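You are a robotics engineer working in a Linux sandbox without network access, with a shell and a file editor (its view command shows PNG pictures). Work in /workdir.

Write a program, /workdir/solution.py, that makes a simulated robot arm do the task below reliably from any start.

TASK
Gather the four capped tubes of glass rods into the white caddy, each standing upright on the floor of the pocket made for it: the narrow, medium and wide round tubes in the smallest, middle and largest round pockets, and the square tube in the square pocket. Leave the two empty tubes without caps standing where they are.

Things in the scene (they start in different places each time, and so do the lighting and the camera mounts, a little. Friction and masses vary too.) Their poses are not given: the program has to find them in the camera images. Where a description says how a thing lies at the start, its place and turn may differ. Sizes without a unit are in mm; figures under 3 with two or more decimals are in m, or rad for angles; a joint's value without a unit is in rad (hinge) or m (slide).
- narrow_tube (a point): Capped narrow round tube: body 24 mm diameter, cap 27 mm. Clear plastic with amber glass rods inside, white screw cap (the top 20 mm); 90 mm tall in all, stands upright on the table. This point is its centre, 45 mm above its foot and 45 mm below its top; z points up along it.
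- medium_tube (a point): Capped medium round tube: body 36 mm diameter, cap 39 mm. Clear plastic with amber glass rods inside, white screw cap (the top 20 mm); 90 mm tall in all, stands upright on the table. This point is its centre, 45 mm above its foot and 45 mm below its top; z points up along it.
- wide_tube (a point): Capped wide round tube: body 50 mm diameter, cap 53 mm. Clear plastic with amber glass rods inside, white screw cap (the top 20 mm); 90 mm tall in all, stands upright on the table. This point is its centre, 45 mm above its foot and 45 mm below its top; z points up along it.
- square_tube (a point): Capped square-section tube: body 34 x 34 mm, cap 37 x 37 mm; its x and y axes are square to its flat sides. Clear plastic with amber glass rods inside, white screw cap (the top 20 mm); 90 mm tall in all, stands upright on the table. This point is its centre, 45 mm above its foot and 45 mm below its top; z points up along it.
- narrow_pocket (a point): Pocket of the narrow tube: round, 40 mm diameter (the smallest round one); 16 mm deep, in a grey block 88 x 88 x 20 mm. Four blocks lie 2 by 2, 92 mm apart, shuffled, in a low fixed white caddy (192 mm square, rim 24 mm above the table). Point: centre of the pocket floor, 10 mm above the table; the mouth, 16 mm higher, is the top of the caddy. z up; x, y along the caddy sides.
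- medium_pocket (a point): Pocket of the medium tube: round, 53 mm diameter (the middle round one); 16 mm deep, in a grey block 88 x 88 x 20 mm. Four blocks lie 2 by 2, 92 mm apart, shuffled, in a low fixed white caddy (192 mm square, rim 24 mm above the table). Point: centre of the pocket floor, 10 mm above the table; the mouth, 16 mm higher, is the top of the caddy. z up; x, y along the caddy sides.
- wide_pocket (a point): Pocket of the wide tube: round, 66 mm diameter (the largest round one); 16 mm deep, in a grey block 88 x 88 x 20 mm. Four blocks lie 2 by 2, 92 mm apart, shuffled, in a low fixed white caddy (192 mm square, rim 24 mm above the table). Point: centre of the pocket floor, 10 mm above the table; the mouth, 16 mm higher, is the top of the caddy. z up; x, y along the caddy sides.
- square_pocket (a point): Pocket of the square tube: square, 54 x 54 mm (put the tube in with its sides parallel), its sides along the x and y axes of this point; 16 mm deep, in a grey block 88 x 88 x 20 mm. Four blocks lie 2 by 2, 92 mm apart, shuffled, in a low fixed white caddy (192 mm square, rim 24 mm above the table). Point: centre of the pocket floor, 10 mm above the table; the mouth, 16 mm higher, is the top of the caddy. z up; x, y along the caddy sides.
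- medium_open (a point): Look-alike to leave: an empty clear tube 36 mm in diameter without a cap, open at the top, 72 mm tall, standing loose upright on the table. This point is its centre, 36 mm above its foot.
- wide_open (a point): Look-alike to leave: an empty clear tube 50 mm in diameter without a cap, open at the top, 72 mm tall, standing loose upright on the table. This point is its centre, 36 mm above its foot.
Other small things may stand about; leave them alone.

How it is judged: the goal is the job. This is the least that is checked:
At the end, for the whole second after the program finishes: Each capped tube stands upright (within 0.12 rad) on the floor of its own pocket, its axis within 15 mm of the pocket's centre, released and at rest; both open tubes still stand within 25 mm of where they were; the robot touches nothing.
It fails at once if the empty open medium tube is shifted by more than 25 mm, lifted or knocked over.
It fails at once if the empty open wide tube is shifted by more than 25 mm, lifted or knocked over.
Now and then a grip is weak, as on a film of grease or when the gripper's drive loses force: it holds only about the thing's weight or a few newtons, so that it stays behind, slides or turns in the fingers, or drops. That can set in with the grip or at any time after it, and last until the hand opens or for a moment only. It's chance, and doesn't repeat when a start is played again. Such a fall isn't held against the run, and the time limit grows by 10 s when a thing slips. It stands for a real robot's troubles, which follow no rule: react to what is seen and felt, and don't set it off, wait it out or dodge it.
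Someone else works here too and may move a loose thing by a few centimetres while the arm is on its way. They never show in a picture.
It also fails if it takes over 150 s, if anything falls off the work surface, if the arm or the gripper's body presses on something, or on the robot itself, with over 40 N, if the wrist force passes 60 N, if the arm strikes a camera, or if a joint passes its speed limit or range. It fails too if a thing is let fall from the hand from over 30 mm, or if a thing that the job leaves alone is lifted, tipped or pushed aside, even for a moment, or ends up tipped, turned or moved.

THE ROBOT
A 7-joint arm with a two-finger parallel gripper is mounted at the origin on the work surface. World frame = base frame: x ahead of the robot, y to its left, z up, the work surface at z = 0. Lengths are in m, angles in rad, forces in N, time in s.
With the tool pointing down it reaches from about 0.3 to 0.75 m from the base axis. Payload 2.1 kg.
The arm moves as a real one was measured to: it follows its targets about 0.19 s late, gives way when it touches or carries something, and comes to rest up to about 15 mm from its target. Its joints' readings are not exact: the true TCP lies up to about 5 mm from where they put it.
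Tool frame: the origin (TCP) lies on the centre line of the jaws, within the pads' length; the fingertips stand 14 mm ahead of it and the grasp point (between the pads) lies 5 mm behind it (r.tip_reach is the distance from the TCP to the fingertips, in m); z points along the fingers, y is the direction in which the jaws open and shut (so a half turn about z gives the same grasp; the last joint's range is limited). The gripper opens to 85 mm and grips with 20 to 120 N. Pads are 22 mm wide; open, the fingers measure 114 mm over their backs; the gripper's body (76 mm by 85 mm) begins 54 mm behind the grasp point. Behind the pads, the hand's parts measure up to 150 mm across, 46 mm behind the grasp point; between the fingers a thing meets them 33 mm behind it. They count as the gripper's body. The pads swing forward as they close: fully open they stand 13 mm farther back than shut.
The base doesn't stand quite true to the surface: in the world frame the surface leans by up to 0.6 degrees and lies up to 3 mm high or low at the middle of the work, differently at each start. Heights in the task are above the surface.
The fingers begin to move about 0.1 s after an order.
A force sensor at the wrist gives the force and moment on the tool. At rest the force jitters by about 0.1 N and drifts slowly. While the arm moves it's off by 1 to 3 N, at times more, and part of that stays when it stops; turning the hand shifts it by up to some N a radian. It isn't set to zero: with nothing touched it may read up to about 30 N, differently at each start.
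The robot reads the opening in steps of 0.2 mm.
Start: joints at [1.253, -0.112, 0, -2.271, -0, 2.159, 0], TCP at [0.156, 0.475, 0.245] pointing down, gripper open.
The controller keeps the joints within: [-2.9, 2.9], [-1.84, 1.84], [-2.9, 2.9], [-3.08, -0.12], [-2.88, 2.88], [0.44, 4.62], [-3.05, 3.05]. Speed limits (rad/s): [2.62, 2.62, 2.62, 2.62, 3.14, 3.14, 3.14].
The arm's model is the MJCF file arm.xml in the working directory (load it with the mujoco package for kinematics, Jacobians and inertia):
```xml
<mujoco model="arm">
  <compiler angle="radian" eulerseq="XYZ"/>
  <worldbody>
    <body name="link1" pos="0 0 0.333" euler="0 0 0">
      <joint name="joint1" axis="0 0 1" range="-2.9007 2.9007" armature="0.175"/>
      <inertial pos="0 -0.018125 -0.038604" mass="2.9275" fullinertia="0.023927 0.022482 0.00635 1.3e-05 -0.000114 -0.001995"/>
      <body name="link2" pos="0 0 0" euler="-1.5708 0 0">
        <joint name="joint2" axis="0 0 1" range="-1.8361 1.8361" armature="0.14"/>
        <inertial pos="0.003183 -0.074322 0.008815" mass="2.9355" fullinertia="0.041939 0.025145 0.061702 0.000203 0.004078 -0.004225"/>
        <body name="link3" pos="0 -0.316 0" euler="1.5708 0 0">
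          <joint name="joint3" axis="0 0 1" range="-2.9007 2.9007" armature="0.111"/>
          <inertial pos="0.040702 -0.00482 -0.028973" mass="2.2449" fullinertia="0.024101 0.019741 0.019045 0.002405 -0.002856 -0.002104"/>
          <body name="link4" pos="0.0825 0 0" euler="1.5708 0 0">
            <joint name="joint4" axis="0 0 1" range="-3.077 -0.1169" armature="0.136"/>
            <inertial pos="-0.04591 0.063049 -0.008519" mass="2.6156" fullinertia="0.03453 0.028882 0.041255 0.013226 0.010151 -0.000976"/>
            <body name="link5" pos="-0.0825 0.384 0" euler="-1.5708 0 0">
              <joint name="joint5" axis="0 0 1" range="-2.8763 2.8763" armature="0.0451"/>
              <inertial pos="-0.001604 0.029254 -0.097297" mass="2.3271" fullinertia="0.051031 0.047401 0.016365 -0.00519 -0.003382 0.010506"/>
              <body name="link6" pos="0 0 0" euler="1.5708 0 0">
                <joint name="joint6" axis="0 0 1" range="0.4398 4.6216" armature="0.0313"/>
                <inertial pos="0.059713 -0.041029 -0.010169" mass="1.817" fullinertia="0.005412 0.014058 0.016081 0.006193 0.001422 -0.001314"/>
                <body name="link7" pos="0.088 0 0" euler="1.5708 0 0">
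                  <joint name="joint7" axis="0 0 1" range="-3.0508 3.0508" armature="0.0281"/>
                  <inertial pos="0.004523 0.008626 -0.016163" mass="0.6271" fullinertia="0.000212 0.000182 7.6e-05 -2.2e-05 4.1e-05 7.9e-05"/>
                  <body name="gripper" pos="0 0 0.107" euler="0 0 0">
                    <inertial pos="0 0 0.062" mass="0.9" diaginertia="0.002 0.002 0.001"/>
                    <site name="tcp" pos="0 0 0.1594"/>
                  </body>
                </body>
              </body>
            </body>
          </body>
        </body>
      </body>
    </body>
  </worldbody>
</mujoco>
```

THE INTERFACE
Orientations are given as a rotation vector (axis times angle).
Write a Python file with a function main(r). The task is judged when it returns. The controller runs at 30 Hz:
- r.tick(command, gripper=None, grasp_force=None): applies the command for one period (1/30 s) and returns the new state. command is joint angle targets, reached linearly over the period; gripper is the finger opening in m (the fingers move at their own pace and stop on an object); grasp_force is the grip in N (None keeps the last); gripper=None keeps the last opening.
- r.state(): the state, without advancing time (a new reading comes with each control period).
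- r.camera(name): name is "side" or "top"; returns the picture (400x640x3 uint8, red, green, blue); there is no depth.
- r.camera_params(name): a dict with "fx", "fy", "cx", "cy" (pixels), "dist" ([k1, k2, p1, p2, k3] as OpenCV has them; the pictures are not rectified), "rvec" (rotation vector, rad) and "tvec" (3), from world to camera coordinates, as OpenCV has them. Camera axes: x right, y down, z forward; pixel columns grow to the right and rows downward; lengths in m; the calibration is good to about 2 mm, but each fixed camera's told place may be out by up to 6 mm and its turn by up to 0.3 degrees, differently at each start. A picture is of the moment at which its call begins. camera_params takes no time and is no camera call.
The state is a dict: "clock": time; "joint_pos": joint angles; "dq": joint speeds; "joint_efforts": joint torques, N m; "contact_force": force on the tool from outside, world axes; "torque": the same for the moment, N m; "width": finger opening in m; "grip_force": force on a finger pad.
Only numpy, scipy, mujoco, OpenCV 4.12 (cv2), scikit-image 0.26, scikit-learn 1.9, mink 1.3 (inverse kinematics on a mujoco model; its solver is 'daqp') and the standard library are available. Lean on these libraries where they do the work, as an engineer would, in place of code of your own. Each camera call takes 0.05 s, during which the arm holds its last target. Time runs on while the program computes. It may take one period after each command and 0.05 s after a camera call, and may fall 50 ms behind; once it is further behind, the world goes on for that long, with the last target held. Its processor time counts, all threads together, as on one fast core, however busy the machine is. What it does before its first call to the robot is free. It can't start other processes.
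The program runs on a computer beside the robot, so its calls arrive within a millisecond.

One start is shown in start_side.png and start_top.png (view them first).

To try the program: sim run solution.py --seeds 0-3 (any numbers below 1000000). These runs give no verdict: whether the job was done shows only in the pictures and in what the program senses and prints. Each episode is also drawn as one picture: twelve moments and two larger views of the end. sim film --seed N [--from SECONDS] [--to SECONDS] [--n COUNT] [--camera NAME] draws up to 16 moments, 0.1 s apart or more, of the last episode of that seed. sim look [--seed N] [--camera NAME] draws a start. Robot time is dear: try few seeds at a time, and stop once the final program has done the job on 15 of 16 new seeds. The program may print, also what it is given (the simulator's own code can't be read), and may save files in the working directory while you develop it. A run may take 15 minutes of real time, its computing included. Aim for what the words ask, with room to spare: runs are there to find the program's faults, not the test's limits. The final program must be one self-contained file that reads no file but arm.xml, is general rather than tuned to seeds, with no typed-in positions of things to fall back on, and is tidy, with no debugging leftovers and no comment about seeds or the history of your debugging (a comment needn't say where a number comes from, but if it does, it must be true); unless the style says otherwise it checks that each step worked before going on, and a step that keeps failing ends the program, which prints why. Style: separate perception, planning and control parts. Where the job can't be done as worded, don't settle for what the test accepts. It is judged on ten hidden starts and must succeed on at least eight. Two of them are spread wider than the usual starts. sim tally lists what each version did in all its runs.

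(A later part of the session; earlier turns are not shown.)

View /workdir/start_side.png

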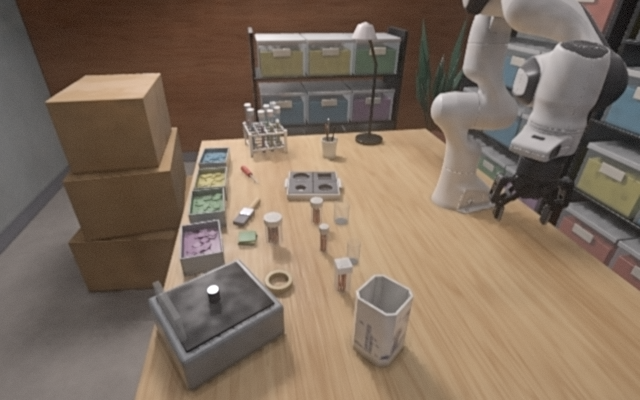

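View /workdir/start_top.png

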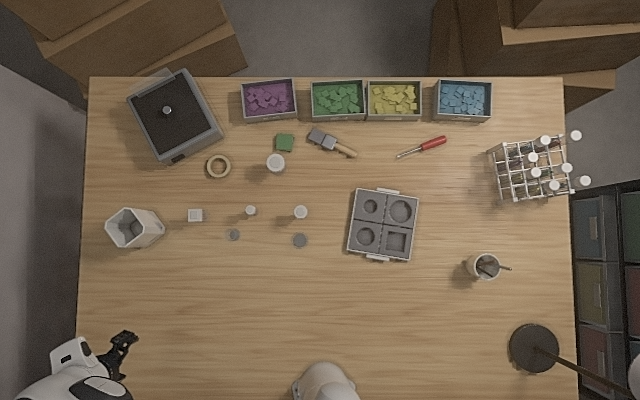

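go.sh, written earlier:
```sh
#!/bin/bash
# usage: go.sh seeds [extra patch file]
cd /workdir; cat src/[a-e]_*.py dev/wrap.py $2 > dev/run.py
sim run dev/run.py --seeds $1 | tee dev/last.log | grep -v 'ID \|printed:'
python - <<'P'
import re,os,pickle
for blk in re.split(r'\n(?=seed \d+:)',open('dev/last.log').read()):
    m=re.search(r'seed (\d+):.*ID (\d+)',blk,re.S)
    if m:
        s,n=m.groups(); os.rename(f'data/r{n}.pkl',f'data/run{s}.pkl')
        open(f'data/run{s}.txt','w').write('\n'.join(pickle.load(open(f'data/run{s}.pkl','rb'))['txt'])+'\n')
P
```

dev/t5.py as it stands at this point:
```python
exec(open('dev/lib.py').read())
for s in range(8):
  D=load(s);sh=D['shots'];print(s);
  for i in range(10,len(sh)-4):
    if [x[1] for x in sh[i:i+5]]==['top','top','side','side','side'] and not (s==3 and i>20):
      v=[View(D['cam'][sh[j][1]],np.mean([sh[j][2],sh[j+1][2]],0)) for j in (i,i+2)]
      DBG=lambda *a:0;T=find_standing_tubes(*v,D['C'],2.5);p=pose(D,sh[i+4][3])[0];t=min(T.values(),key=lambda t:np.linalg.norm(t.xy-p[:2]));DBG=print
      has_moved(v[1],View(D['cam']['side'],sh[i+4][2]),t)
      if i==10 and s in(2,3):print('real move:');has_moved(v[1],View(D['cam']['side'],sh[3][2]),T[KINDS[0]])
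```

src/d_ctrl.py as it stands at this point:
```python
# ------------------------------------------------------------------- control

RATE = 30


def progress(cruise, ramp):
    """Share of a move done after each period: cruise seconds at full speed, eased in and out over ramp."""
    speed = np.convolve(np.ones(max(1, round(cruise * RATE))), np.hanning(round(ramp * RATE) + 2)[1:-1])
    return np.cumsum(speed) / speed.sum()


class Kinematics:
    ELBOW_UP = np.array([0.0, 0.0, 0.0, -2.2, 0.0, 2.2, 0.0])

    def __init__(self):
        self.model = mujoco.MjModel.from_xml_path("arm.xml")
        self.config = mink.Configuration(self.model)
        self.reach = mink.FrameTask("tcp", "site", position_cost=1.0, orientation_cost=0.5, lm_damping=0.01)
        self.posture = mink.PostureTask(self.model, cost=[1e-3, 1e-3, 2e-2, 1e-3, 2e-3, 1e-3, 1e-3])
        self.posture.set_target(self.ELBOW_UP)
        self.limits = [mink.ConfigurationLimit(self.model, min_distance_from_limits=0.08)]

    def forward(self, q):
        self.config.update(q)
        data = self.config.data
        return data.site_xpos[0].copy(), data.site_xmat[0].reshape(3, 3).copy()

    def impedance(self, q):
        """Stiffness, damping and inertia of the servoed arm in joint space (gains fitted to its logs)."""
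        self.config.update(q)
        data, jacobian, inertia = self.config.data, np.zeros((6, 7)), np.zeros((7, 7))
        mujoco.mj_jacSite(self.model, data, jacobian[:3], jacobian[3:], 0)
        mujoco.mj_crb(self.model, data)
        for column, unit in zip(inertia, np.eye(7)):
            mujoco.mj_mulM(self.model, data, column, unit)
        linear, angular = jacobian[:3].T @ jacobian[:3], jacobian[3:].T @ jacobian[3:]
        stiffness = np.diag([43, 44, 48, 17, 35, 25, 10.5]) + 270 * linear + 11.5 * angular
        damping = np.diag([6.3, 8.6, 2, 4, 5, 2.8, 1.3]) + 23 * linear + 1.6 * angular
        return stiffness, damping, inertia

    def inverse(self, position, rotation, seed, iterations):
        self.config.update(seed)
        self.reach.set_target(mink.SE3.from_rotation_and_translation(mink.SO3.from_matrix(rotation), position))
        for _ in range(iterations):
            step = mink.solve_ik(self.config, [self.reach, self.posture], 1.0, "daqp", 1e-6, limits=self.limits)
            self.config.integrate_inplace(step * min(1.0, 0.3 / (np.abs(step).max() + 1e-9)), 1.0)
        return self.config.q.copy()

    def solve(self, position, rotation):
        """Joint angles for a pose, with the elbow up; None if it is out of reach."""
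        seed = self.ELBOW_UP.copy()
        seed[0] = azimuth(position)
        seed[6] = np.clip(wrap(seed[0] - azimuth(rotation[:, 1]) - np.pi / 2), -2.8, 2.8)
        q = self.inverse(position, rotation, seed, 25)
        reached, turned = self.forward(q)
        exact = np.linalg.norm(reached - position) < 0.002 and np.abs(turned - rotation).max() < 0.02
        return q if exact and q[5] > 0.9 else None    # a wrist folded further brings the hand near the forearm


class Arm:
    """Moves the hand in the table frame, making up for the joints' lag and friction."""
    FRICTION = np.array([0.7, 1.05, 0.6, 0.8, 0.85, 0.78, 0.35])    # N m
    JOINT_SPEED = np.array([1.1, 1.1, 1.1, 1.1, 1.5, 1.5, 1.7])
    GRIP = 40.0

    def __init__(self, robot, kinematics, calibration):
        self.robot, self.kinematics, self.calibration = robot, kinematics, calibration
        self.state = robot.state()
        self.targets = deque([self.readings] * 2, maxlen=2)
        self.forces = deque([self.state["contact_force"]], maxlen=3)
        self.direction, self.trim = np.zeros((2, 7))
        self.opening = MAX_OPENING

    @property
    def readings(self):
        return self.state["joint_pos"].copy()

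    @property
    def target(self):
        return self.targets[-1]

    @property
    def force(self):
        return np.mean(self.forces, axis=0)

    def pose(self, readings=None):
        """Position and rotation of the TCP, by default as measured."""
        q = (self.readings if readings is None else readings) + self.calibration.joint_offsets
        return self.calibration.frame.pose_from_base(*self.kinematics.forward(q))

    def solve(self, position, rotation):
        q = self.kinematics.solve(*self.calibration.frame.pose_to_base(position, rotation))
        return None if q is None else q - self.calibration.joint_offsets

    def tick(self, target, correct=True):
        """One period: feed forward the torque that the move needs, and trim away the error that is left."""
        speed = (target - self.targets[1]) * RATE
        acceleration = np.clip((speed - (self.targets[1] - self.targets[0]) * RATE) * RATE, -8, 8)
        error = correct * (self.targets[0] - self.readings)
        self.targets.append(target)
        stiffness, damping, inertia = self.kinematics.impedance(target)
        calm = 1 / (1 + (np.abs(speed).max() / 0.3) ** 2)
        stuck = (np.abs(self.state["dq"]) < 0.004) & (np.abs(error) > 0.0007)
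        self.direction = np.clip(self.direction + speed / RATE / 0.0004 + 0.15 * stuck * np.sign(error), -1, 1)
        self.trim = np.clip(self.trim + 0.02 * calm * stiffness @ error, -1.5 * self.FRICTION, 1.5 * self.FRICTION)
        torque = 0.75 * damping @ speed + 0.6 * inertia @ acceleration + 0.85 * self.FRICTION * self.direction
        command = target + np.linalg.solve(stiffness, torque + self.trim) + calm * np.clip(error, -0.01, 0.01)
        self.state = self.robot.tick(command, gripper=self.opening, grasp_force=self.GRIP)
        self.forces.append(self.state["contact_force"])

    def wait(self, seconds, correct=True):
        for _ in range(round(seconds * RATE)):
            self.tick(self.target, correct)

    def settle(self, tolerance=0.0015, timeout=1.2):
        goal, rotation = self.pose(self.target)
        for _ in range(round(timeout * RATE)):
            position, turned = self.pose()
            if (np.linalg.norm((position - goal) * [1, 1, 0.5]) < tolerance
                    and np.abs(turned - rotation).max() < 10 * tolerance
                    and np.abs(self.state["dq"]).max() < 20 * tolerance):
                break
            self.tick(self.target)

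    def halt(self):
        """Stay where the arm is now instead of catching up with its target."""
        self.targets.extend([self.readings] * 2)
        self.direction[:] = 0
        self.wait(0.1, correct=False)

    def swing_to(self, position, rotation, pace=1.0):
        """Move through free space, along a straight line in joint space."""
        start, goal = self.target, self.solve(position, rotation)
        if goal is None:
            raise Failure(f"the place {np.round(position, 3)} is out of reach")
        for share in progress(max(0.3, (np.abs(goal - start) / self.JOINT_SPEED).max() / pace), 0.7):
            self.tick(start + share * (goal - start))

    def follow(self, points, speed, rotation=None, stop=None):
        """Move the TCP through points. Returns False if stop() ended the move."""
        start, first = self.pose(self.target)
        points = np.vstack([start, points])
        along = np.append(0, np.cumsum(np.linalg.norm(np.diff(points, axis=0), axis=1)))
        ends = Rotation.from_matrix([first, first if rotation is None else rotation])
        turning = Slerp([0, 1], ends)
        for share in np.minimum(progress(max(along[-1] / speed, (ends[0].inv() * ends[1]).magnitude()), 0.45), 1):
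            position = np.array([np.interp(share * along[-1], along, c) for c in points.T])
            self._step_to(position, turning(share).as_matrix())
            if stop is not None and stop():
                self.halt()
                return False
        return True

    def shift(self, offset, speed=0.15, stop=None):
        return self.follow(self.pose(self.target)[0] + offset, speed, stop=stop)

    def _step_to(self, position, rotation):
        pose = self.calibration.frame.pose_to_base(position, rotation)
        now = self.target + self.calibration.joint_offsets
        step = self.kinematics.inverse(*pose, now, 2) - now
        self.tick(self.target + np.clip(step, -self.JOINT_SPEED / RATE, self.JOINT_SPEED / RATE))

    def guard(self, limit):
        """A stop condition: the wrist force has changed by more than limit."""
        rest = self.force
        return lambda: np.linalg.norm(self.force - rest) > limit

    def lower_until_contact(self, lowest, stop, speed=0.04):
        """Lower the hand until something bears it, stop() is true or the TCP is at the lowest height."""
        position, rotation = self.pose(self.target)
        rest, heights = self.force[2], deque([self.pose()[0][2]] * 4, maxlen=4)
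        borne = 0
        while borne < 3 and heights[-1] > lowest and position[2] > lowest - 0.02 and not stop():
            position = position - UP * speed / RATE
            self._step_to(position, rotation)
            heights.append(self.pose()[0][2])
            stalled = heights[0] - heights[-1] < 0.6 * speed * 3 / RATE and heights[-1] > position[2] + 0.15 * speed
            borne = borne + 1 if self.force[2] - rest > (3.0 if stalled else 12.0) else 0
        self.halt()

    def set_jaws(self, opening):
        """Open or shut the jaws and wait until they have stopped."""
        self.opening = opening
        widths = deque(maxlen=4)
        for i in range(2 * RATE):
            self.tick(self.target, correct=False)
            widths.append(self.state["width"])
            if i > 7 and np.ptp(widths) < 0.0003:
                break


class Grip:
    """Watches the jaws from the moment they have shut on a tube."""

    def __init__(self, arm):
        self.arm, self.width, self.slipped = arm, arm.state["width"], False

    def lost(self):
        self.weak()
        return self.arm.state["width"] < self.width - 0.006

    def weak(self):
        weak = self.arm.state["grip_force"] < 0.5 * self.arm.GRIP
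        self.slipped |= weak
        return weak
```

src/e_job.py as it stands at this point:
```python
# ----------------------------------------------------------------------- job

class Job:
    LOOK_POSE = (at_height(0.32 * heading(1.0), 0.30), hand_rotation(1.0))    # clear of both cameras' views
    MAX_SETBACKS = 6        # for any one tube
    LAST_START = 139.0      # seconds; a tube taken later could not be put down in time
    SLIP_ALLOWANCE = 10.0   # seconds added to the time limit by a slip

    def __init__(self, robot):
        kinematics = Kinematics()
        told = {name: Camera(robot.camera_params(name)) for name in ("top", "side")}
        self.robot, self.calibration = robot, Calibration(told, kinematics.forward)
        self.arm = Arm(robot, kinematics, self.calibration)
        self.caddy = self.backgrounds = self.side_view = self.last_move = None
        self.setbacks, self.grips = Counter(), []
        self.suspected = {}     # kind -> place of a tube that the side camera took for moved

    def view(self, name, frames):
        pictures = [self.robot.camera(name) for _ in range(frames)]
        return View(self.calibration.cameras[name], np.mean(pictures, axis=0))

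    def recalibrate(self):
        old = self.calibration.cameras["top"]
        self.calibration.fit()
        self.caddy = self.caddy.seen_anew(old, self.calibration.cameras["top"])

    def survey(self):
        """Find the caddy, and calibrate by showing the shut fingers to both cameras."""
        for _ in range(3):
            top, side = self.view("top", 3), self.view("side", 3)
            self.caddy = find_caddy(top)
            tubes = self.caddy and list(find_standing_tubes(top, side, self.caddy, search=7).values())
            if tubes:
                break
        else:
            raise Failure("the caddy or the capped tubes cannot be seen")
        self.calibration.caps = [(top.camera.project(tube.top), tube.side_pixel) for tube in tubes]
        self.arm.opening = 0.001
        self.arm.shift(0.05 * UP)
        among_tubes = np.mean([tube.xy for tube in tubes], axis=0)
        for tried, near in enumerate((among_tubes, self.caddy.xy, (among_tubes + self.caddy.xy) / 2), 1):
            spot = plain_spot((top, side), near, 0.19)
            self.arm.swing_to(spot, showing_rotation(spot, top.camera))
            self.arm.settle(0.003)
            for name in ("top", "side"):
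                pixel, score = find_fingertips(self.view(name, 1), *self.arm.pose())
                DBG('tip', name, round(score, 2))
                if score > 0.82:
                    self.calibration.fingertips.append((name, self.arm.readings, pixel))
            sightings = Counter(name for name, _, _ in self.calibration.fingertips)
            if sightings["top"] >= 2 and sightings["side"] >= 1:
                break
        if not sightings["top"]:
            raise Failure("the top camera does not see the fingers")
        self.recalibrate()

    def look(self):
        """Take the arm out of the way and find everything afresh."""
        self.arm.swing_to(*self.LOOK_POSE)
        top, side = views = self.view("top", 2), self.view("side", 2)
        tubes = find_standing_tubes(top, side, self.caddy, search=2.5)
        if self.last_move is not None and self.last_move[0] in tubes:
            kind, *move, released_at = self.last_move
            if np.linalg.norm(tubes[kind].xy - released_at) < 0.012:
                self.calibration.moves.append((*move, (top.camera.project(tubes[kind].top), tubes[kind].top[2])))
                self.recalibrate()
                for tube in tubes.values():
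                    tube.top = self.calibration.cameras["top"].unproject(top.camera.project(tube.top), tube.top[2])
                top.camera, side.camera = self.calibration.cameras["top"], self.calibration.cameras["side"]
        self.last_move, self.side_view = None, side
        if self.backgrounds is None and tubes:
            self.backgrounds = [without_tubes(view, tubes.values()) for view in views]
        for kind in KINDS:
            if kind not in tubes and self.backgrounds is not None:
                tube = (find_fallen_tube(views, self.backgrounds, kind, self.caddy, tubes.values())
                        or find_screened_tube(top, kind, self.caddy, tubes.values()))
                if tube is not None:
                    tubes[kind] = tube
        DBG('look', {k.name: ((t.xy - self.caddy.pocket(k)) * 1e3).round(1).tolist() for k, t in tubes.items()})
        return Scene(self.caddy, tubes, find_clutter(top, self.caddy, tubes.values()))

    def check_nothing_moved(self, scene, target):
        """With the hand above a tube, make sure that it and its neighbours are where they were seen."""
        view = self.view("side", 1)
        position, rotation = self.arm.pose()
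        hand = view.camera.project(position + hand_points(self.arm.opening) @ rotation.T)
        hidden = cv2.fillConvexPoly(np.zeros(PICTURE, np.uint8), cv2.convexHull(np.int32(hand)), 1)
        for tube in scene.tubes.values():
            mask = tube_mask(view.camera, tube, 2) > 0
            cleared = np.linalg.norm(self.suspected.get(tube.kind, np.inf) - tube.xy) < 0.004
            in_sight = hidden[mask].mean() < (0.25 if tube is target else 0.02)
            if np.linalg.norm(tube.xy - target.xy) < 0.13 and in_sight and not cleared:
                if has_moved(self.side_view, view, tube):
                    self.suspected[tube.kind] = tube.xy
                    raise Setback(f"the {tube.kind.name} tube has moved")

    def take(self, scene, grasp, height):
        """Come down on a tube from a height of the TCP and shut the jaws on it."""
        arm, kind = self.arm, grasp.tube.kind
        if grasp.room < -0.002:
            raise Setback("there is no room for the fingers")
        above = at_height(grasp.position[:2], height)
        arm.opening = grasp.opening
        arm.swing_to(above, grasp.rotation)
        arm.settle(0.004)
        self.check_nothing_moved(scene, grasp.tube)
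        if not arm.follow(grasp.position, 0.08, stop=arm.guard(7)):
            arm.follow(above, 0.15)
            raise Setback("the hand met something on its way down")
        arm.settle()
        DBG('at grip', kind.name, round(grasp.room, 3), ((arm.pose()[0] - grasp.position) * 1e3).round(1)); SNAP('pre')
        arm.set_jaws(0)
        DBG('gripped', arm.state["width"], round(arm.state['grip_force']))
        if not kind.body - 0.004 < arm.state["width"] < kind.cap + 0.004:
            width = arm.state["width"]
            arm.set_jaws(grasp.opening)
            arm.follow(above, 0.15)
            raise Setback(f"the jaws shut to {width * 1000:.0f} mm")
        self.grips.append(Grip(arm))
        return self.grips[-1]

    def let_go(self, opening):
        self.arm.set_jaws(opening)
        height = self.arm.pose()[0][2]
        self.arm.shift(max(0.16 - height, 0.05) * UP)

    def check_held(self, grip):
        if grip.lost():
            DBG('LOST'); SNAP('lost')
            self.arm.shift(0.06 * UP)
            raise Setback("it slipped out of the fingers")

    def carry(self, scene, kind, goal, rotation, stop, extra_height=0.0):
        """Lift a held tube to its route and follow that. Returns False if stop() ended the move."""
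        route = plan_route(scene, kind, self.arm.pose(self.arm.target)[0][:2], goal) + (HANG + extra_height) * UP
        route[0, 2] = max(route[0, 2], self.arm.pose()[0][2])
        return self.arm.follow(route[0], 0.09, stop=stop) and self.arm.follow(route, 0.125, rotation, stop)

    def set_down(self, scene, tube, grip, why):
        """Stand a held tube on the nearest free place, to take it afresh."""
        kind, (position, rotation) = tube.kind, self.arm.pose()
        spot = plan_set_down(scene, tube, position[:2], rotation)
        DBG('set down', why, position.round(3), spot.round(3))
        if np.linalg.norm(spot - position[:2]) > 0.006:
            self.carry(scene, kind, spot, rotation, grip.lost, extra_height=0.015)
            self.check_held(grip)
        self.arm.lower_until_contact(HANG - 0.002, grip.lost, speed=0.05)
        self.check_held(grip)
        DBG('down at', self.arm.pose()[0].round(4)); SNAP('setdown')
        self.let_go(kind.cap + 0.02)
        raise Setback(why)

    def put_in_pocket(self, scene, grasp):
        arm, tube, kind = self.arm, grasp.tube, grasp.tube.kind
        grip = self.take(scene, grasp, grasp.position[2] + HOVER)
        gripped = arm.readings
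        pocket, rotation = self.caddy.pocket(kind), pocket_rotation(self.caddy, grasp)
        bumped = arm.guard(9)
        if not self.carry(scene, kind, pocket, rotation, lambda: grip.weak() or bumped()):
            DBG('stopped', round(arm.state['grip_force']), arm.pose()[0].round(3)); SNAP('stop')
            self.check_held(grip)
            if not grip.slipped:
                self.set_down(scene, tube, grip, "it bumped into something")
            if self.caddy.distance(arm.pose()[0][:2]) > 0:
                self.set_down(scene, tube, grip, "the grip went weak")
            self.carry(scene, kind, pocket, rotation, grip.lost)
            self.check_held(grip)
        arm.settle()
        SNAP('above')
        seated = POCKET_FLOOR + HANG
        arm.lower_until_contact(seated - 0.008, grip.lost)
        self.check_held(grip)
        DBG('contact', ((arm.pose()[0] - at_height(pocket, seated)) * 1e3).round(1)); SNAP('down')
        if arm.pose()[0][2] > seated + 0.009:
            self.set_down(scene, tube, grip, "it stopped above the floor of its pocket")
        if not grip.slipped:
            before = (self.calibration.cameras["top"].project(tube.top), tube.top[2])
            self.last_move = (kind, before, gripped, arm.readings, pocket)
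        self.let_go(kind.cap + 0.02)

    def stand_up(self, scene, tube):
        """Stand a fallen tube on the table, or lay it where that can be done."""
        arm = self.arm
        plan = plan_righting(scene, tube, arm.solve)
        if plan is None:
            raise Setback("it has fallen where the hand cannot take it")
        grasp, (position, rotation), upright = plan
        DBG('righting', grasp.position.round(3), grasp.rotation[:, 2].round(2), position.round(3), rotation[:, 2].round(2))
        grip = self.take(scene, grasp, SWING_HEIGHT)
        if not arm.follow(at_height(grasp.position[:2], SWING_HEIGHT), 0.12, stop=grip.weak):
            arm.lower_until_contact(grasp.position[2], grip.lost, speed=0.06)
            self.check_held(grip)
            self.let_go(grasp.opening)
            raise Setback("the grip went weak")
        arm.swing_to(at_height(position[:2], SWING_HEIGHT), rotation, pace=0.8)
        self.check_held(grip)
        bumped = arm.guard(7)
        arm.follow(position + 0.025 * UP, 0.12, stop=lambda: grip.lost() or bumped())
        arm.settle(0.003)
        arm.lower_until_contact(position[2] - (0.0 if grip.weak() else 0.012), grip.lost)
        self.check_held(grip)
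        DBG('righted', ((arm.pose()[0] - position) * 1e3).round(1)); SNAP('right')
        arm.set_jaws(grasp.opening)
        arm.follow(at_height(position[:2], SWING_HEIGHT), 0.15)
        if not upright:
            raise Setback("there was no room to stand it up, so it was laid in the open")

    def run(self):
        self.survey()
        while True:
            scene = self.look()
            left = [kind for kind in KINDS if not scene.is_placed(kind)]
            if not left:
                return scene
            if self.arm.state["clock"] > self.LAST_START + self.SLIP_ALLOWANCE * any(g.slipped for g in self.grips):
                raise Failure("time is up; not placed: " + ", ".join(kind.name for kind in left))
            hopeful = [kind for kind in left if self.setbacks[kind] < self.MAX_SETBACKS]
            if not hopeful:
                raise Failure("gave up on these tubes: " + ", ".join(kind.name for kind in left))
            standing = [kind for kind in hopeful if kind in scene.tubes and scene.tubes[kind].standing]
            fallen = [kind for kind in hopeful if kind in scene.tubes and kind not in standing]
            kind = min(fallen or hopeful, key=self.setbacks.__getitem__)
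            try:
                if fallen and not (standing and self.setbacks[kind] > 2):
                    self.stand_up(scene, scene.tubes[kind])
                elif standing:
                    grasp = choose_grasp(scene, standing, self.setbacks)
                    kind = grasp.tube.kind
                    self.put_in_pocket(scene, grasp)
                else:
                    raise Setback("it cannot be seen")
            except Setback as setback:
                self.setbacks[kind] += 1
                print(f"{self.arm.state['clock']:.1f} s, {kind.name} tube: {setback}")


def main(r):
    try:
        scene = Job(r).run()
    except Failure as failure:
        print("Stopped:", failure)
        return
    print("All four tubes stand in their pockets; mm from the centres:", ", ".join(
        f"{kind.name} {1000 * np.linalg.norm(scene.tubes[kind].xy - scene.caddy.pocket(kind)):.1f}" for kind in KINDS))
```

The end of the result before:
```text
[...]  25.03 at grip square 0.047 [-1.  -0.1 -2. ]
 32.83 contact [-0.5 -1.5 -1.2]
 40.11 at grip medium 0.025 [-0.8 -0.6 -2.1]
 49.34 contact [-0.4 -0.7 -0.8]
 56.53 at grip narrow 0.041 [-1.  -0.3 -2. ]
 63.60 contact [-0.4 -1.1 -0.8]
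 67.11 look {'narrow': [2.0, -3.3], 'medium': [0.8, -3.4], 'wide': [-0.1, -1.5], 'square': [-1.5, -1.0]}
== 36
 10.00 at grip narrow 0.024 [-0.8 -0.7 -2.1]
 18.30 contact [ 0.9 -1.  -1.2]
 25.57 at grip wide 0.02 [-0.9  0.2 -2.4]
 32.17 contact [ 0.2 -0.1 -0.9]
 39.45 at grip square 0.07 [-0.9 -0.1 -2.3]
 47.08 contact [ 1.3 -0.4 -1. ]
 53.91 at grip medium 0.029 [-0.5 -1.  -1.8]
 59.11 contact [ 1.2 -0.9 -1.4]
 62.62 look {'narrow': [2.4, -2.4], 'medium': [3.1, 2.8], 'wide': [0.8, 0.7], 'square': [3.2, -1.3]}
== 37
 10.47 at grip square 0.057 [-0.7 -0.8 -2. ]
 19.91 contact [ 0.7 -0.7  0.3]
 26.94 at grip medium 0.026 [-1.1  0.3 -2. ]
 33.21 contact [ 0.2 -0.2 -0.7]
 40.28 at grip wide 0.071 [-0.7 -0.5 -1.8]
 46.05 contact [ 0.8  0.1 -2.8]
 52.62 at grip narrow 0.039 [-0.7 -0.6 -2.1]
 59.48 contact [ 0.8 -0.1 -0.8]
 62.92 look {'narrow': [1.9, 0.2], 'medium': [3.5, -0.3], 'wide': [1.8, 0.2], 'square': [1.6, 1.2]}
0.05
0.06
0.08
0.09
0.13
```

```bash
cd /workdir; cat > dev/diff.py <<'E'
exec(open('dev/lib.py').read())
o=[]
for s in sys.argv[1:]:
  D=load(s);T=[x[2] for x in D['shots'] if x[1]=='top'];a,b=(View(D['cam']['top'],np.mean(x,0)) for x in (T[:3],T[-2:]))
  d=np.abs(a.grey-b.grey)+np.abs(a.amber-b.amber);im=b.rgb.copy();im[cv2.blur(d,(2,2))>.2]=(255,0,0);o.append(im[60:340,110:560].astype(np.uint8))
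  w=[l['clock'] for l in D['log'] if 0<l['grip_force']<20 and l['gripper']==0]; print(s,[round(t,1) for i,t in enumerate(w) if i>=4 and w[i]-w[i-4]<.3][::15])
sheet(o,4)
E
python dev/diff.py 30 31 32 33 34 35 36 37
cat > dev/p_inj.py <<'E'

_w=Grip.weak; _n=[0]
_gi=Grip.__init__
def _gi2(s,arm): _gi(s,arm); _n[0]+=1; s.n=_n[0]; s.t0=arm.state['clock']
Grip.__init__=_gi2
def _w2(s):
    j=_J[0]; t=s.arm.state['clock']-s.t0
    fake=(s.n==1 and t>.3) or (s.n==2 and t>2.2) or (s.n==3 and j.caddy.distance(s.arm.pose()[0][:2])<-.01)
    s.slipped|=fake
    return _w(s) or fake
Grip.weak=_w2
_pip=Job.put_in_pocket
def _p2(self,scene,grasp):
    if _n[0]==3:
        c=self.caddy; self.caddy=Caddy(c.xy+[.011,.008],c.yaw,c.slots)
        try: _pip(self,scene,grasp)
        finally: self.caddy=c
    else: _pip(self,scene,grasp)
Job.put_in_pocket=_p2
E
dev/go.sh 40-42 dev/p_inj.py;  for s in 40 41 42; do echo == $s; grep  'contact\|stopped\|down\|LOST\|fallen\|right\|at grip' data/run$s.txt | cut -c1-200; done
```

View /workdir/pics/z.png

```text
30 []
31 []
32 []
33 []
34 []
35 []
36 []
37 []
seed 40: ran (110.61 s, 2.16 s of it while the program computed)
  peaks (forces smoothed over 0.04 s; joint_speed as a share of its limit): {'wrist_N': 17.09, 'joint_speed': 0.55}
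    13.5 s, square tube: the grip went weak
    21.8 s, wide tube: the grip went weak
    29.7 s, narrow tube: the grip went weak
    48.2 s, square tube: it stopped above the floor of its pocket
    All four tubes stand in their pockets; mm from the centres: narrow 1.5, medium 1.8, wide 0.9, square 1.7
seed 41: ran (104.78 s, 2.28 s of it while the program computed)
  peaks (forces smoothed over 0.04 s; joint_speed as a share of its limit): {'wrist_N': 15.27, 'joint_speed': 0.56}; upsets: ['tube_narrow was moved 15 mm at 2.2 s']
    13.6 s, medium tube: the grip went weak
    24.3 s, narrow tube: the grip went weak
    58.6 s, medium tube: it stopped above the floor of its pocket
    All four tubes stand in their pockets; mm from the centres: narrow 1.7, medium 5.0, wide 4.4, square 4.7
seed 42: stopped at 121.66 s: the program stopped with an error, or used up its computing time (121.66 s, 2.26 s of it while the program computed)
  peaks (forces smoothed over 0.04 s; joint_speed as a share of its limit): {'wrist_N': 17.01, 'joint_speed': 0.55}
    Traceback (most recent call last):
      File "/workdir/dev/run.py", line 1332, in main
        _pk.dump(dict(off=j.calibration.joint_offsets,log=_R.log,shots=_R.shots,txt=_R.txt,P={c:r.camera_params(c) for c in('top','side')},cams={k:(c.rotation,c.position) for k,c in j.calibration.cameras.items()},frame=(j.calibration.frame.rotation,j.calibration.frame.origin),
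        ~~~~~~~~^^^^^^^^^^^^^^^^^^^^^^^^^^^^^^^^^^^^^^^^^^^^^^^^^^^^^^^^^^^^^^^^^^^^^^^^^^^^^^^^^^^^^^^^^^^^^^^^^^^^^^^^^^^^^^^^^^^^^^^^^^^^^^^^^^^^^^^^^^^^^^^^^^^^^^^^^^^^^^^^^^^^^^^^^^^^^^^^^^^^^^^^^^^^^^^^^^^^^^^^^^^^^^^^^^^^^^^^^^^^^^^^^^^^^^^^^^^^^^^^^^^^^^^^^^^^^^^^^^^^^
    OSError: [Errno 27] File too large
    13.5 s, medium tube: the grip went weak
    24.2 s, square tube: the grip went weak
    55.6 s, wide tube: it stopped above the floor of its pocket
    64.4 s, medium tube: the grip went weak
    72.1 s, square tube: the grip went weak
    All four tubes stand in their pockets; mm from the centres: narrow 1.4, medium 3.6, wide 1.7, square 0.9
seed 40 drawn, picture: /workdir/pics/film_62_40.png
seed 41 drawn, picture: /workdir/pics/film_62_41.png
seed 42 drawn, picture: /workdir/pics/film_62_42.png
3 run
== 40
 10.72 at grip square 0.048 [-0.1 -1.3 -1.6]
 11.60 stopped 40 [0.672 0.139 0.079]
 11.65 set down the grip went weak [0.672 0.139 0.079] [0.672 0.139]
 12.05 down at [0.671  0.1391 0.0693]
 19.21 at grip wide 0.049 [-0.6 -0.3 -2.3]
 19.96 stopped 10 [0.557 0.252 0.07 ]
 20.01 set down the grip went weak [0.557 0.252 0.07 ] [0.557 0.252]
 20.27 down at [0.5564 0.2522 0.0617]
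 27.13 at grip narrow 0.037 [-0.7 -0.1 -2.3]
 27.88 stopped 2 [0.491 0.363 0.07 ]
 27.93 set down the grip went weak [0.491 0.363 0.07 ] [0.491 0.363]
 28.20 down at [0.4905 0.3608 0.06  ]
 35.48 at grip square 0.044 [-0.1 -1.1 -1.6]
 42.85 contact [-0.7 -0.8 16.4]
 42.90 set down it stopped above the floor of its pocket [ 0.6   -0.262  0.096] [ 0.676 -0.288]
 46.73 down at [ 0.6762 -0.2883  0.071 ]
 54.05 at grip medium 0.036 [-0.9 -0.1 -2. ]
 60.32 contact [-0.2 -1.5 -0.1]
 67.43 at grip wide 0.052 [-0.8 -0.4 -2.3]
 76.40 contact [-0.  -0.4  0.4]
 83.48 at grip narrow 0.041 [-0.3 -0.9 -2.2]
 91.98 contact [-0.1 -0.1  0.1]
100.33 at grip square 0.057 [ 0.7 -1.5  0.1]
105.53 contact [0.  0.6 0.1]
== 41
 10.86 at grip medium 0.042 [-0.9  0.3 -2.3]
 11.74 stopped 40 [0.603 0.3   0.077]
 11.79 set down the grip went weak [0.603 0.3   0.077] [0.603 0.3  ]
 12.09 down at [0.6041 0.3004 0.0676]
 18.73 at grip narrow 0.072 [-0.4 -1.  -2.1]
 21.55 stopped 39 [0.331 0.154 0.116]
 21.60 set down the grip went weak [0.331 0.154 0.116] [0.332 0.152]
 22.83 down at [0.3336 0.166  0.0683]
 29.43 at grip wide 0.052 [-0.8 -0.7 -2.1]
 33.22 stopped 42 [ 0.463 -0.099  0.128]
 36.88 contact [ 1.1 -0.3 -1. ]
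 44.11 at grip medium 0.041 [-0.8 -0.  -2.5]
 53.24 contact [ 1.4 -1.3 13.1]
 53.29 set down it stopped above the floor of its pocket [ 0.451 -0.23   0.093] [ 0.468 -0.312]
 57.12 down at [ 0.4681 -0.3121  0.0678]
 64.44 at grip square 0.035 [-0.7 -0.4 -2.1]
 70.94 contact [ 2.  -0.2 -0.1]
 78.08 at grip narrow 0.109 [-0.7 -0.  -2.1]
 86.98 contact [ 0.9 -0.4  0.5]
 94.55 at grip medium 0.072 [-0.7  0.5 -2. ]
 99.58 contact [ 1.5 -0.9 -1.3]
== 42
grep: data/run42.txt: No such file or directory
```

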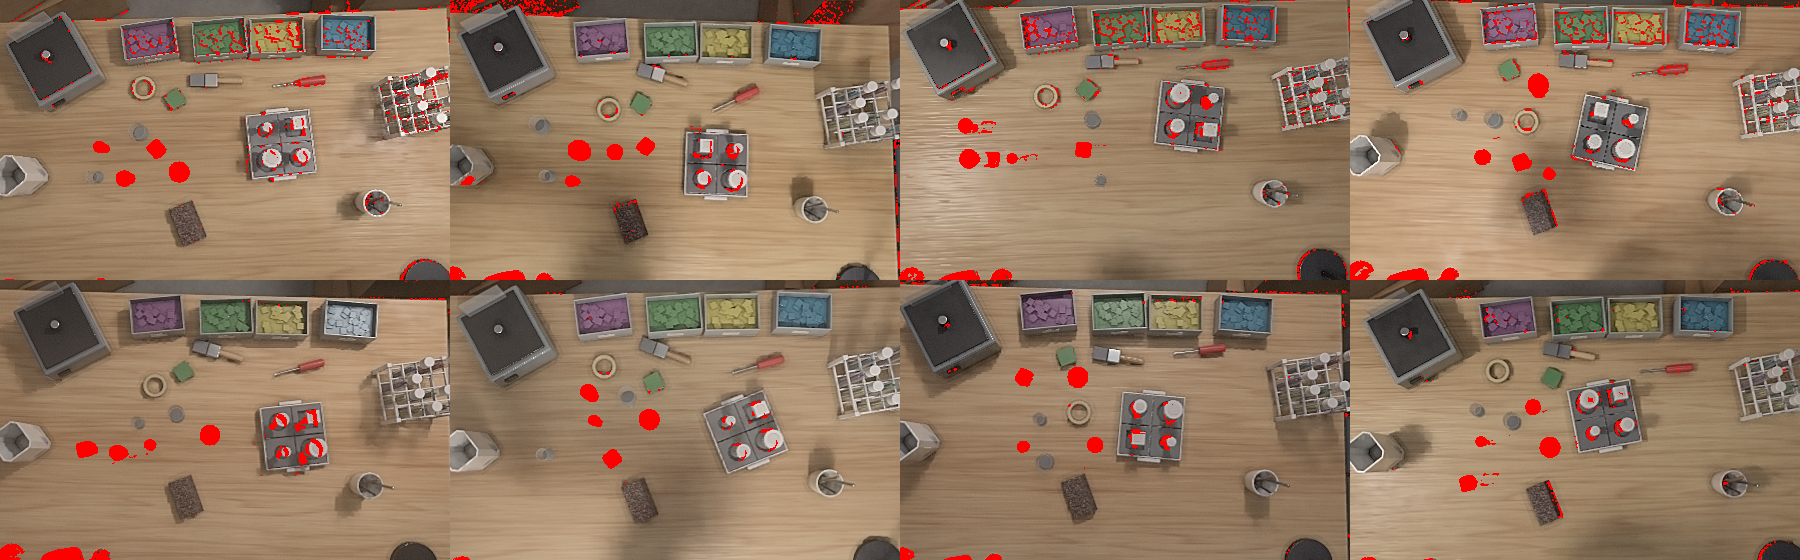

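```bash
cd /workdir; python - <<'E'
exec(open('dev/lib.py').read())
from skimage.registration import phase_cross_correlation as pc
for s in (30,31,32,33,34,35,36,37,40,41):
  D=load(s);out=[]
  for c,sl in(('top',np.s_[70:125,230:500]),('side',np.s_[140:260,170:235])):
    T=[x for x in D['shots'] if x[1]==c];g=lambda x:(lambda a:(a-cv2.blur(a,(7,7)))*np.outer(np.hanning(a.shape[0]),np.hanning(a.shape[1])))(x[2][sl].mean(2))
    out.append([pc(g(T[0]),g(T[i]),upsample_factor=20,normalization=None)[0].round(2).tolist() for i in (1,len(T)//3,2*len(T)//3,-1)])
  print(s,*out)
E
python - <<'E'
def sub(f,*pairs):
    s=open(f).read()
    for a,b in pairs:
        assert a in s,a
        s=s.replace(a,b)
    open(f,'w').write(s)
sub('src/d_ctrl.py',('''        """Stay where the arm is now instead of catching up with its target."""
        self.targets.extend([self.readings] * 2)''','''        """Stay where the arm will coast to instead of catching up with its target."""
        self.targets.extend([self.readings + self.COAST * self.state["dq"]] * 2)'''),
("    GRIP = 40.0\n","    COAST = 0.1     # s that the arm runs on after an order to stop\n    GRIP = 40.0\n"),
("heights[-1] > lowest and","heights[-1] - self.COAST * speed > lowest and"))
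sub('src/e_job.py',("HANG - 0.002, grip.lost","HANG - 0.004, grip.lost"),("(position, rotation) = tube.kind, self.arm.pose()","(position, rotation) = tube.kind, self.arm.pose(self.arm.target)"),("seated - 0.008","seated - 0.009"))
E
```

```text
30 [[0.0, 0.0], [0.0, 0.0], [0.0, 0.0], [0.0, 0.0]] [[0.0, 0.0], [0.0, 0.0], [0.0, 0.0], [0.0, 0.0]]
31 [[0.0, 0.0], [0.0, 0.0], [0.0, 0.0], [0.0, 0.0]] [[0.0, 0.0], [0.0, 0.0], [0.0, 0.0], [0.0, 0.0]]
32 [[0.0, 0.0], [-0.05, 0.05], [-0.05, 0.05], [-0.05, 0.05]] [[0.0, 0.0], [0.0, 0.0], [0.0, 0.0], [0.0, 0.0]]
33 [[0.0, 0.0], [-0.05, 0.05], [0.0, 0.0], [-0.05, 0.05]] [[0.0, 0.0], [0.0, 0.0], [0.0, 0.0], [0.0, 0.0]]
34 [[0.0, 0.0], [0.0, 0.0], [0.0, 0.0], [0.0, 0.0]] [[0.0, 0.0], [0.0, 0.0], [0.0, 0.0], [0.0, 0.0]]
35 [[0.0, 0.0], [0.0, 0.0], [0.0, 0.0], [0.0, 0.0]] [[0.0, 0.0], [0.0, 0.15], [0.0, 0.0], [0.0, 0.0]]
36 [[0.0, 0.0], [0.0, 0.0], [0.0, 0.0], [0.0, 0.0]] [[0.0, 0.0], [0.0, 0.0], [0.0, 0.0], [0.0, 0.0]]
37 [[0.0, 0.0], [0.0, 0.0], [0.0, 0.0], [0.0, 0.0]] [[0.0, 0.0], [-0.05, 0.05], [0.0, 0.0], [0.0, 0.0]]
40 [[0.0, 0.0], [0.0, 0.0], [0.0, 0.0], [0.0, 0.0]] [[0.0, 0.0], [0.0, 0.0], [0.0, 0.0], [0.0, 0.0]]
41 [[0.0, 0.0], [0.0, 0.0], [0.0, 0.0], [0.0, 0.0]] [[0.0, 0.0], [0.0, 0.0], [0.0, 0.0], [0.0, 0.0]]
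```

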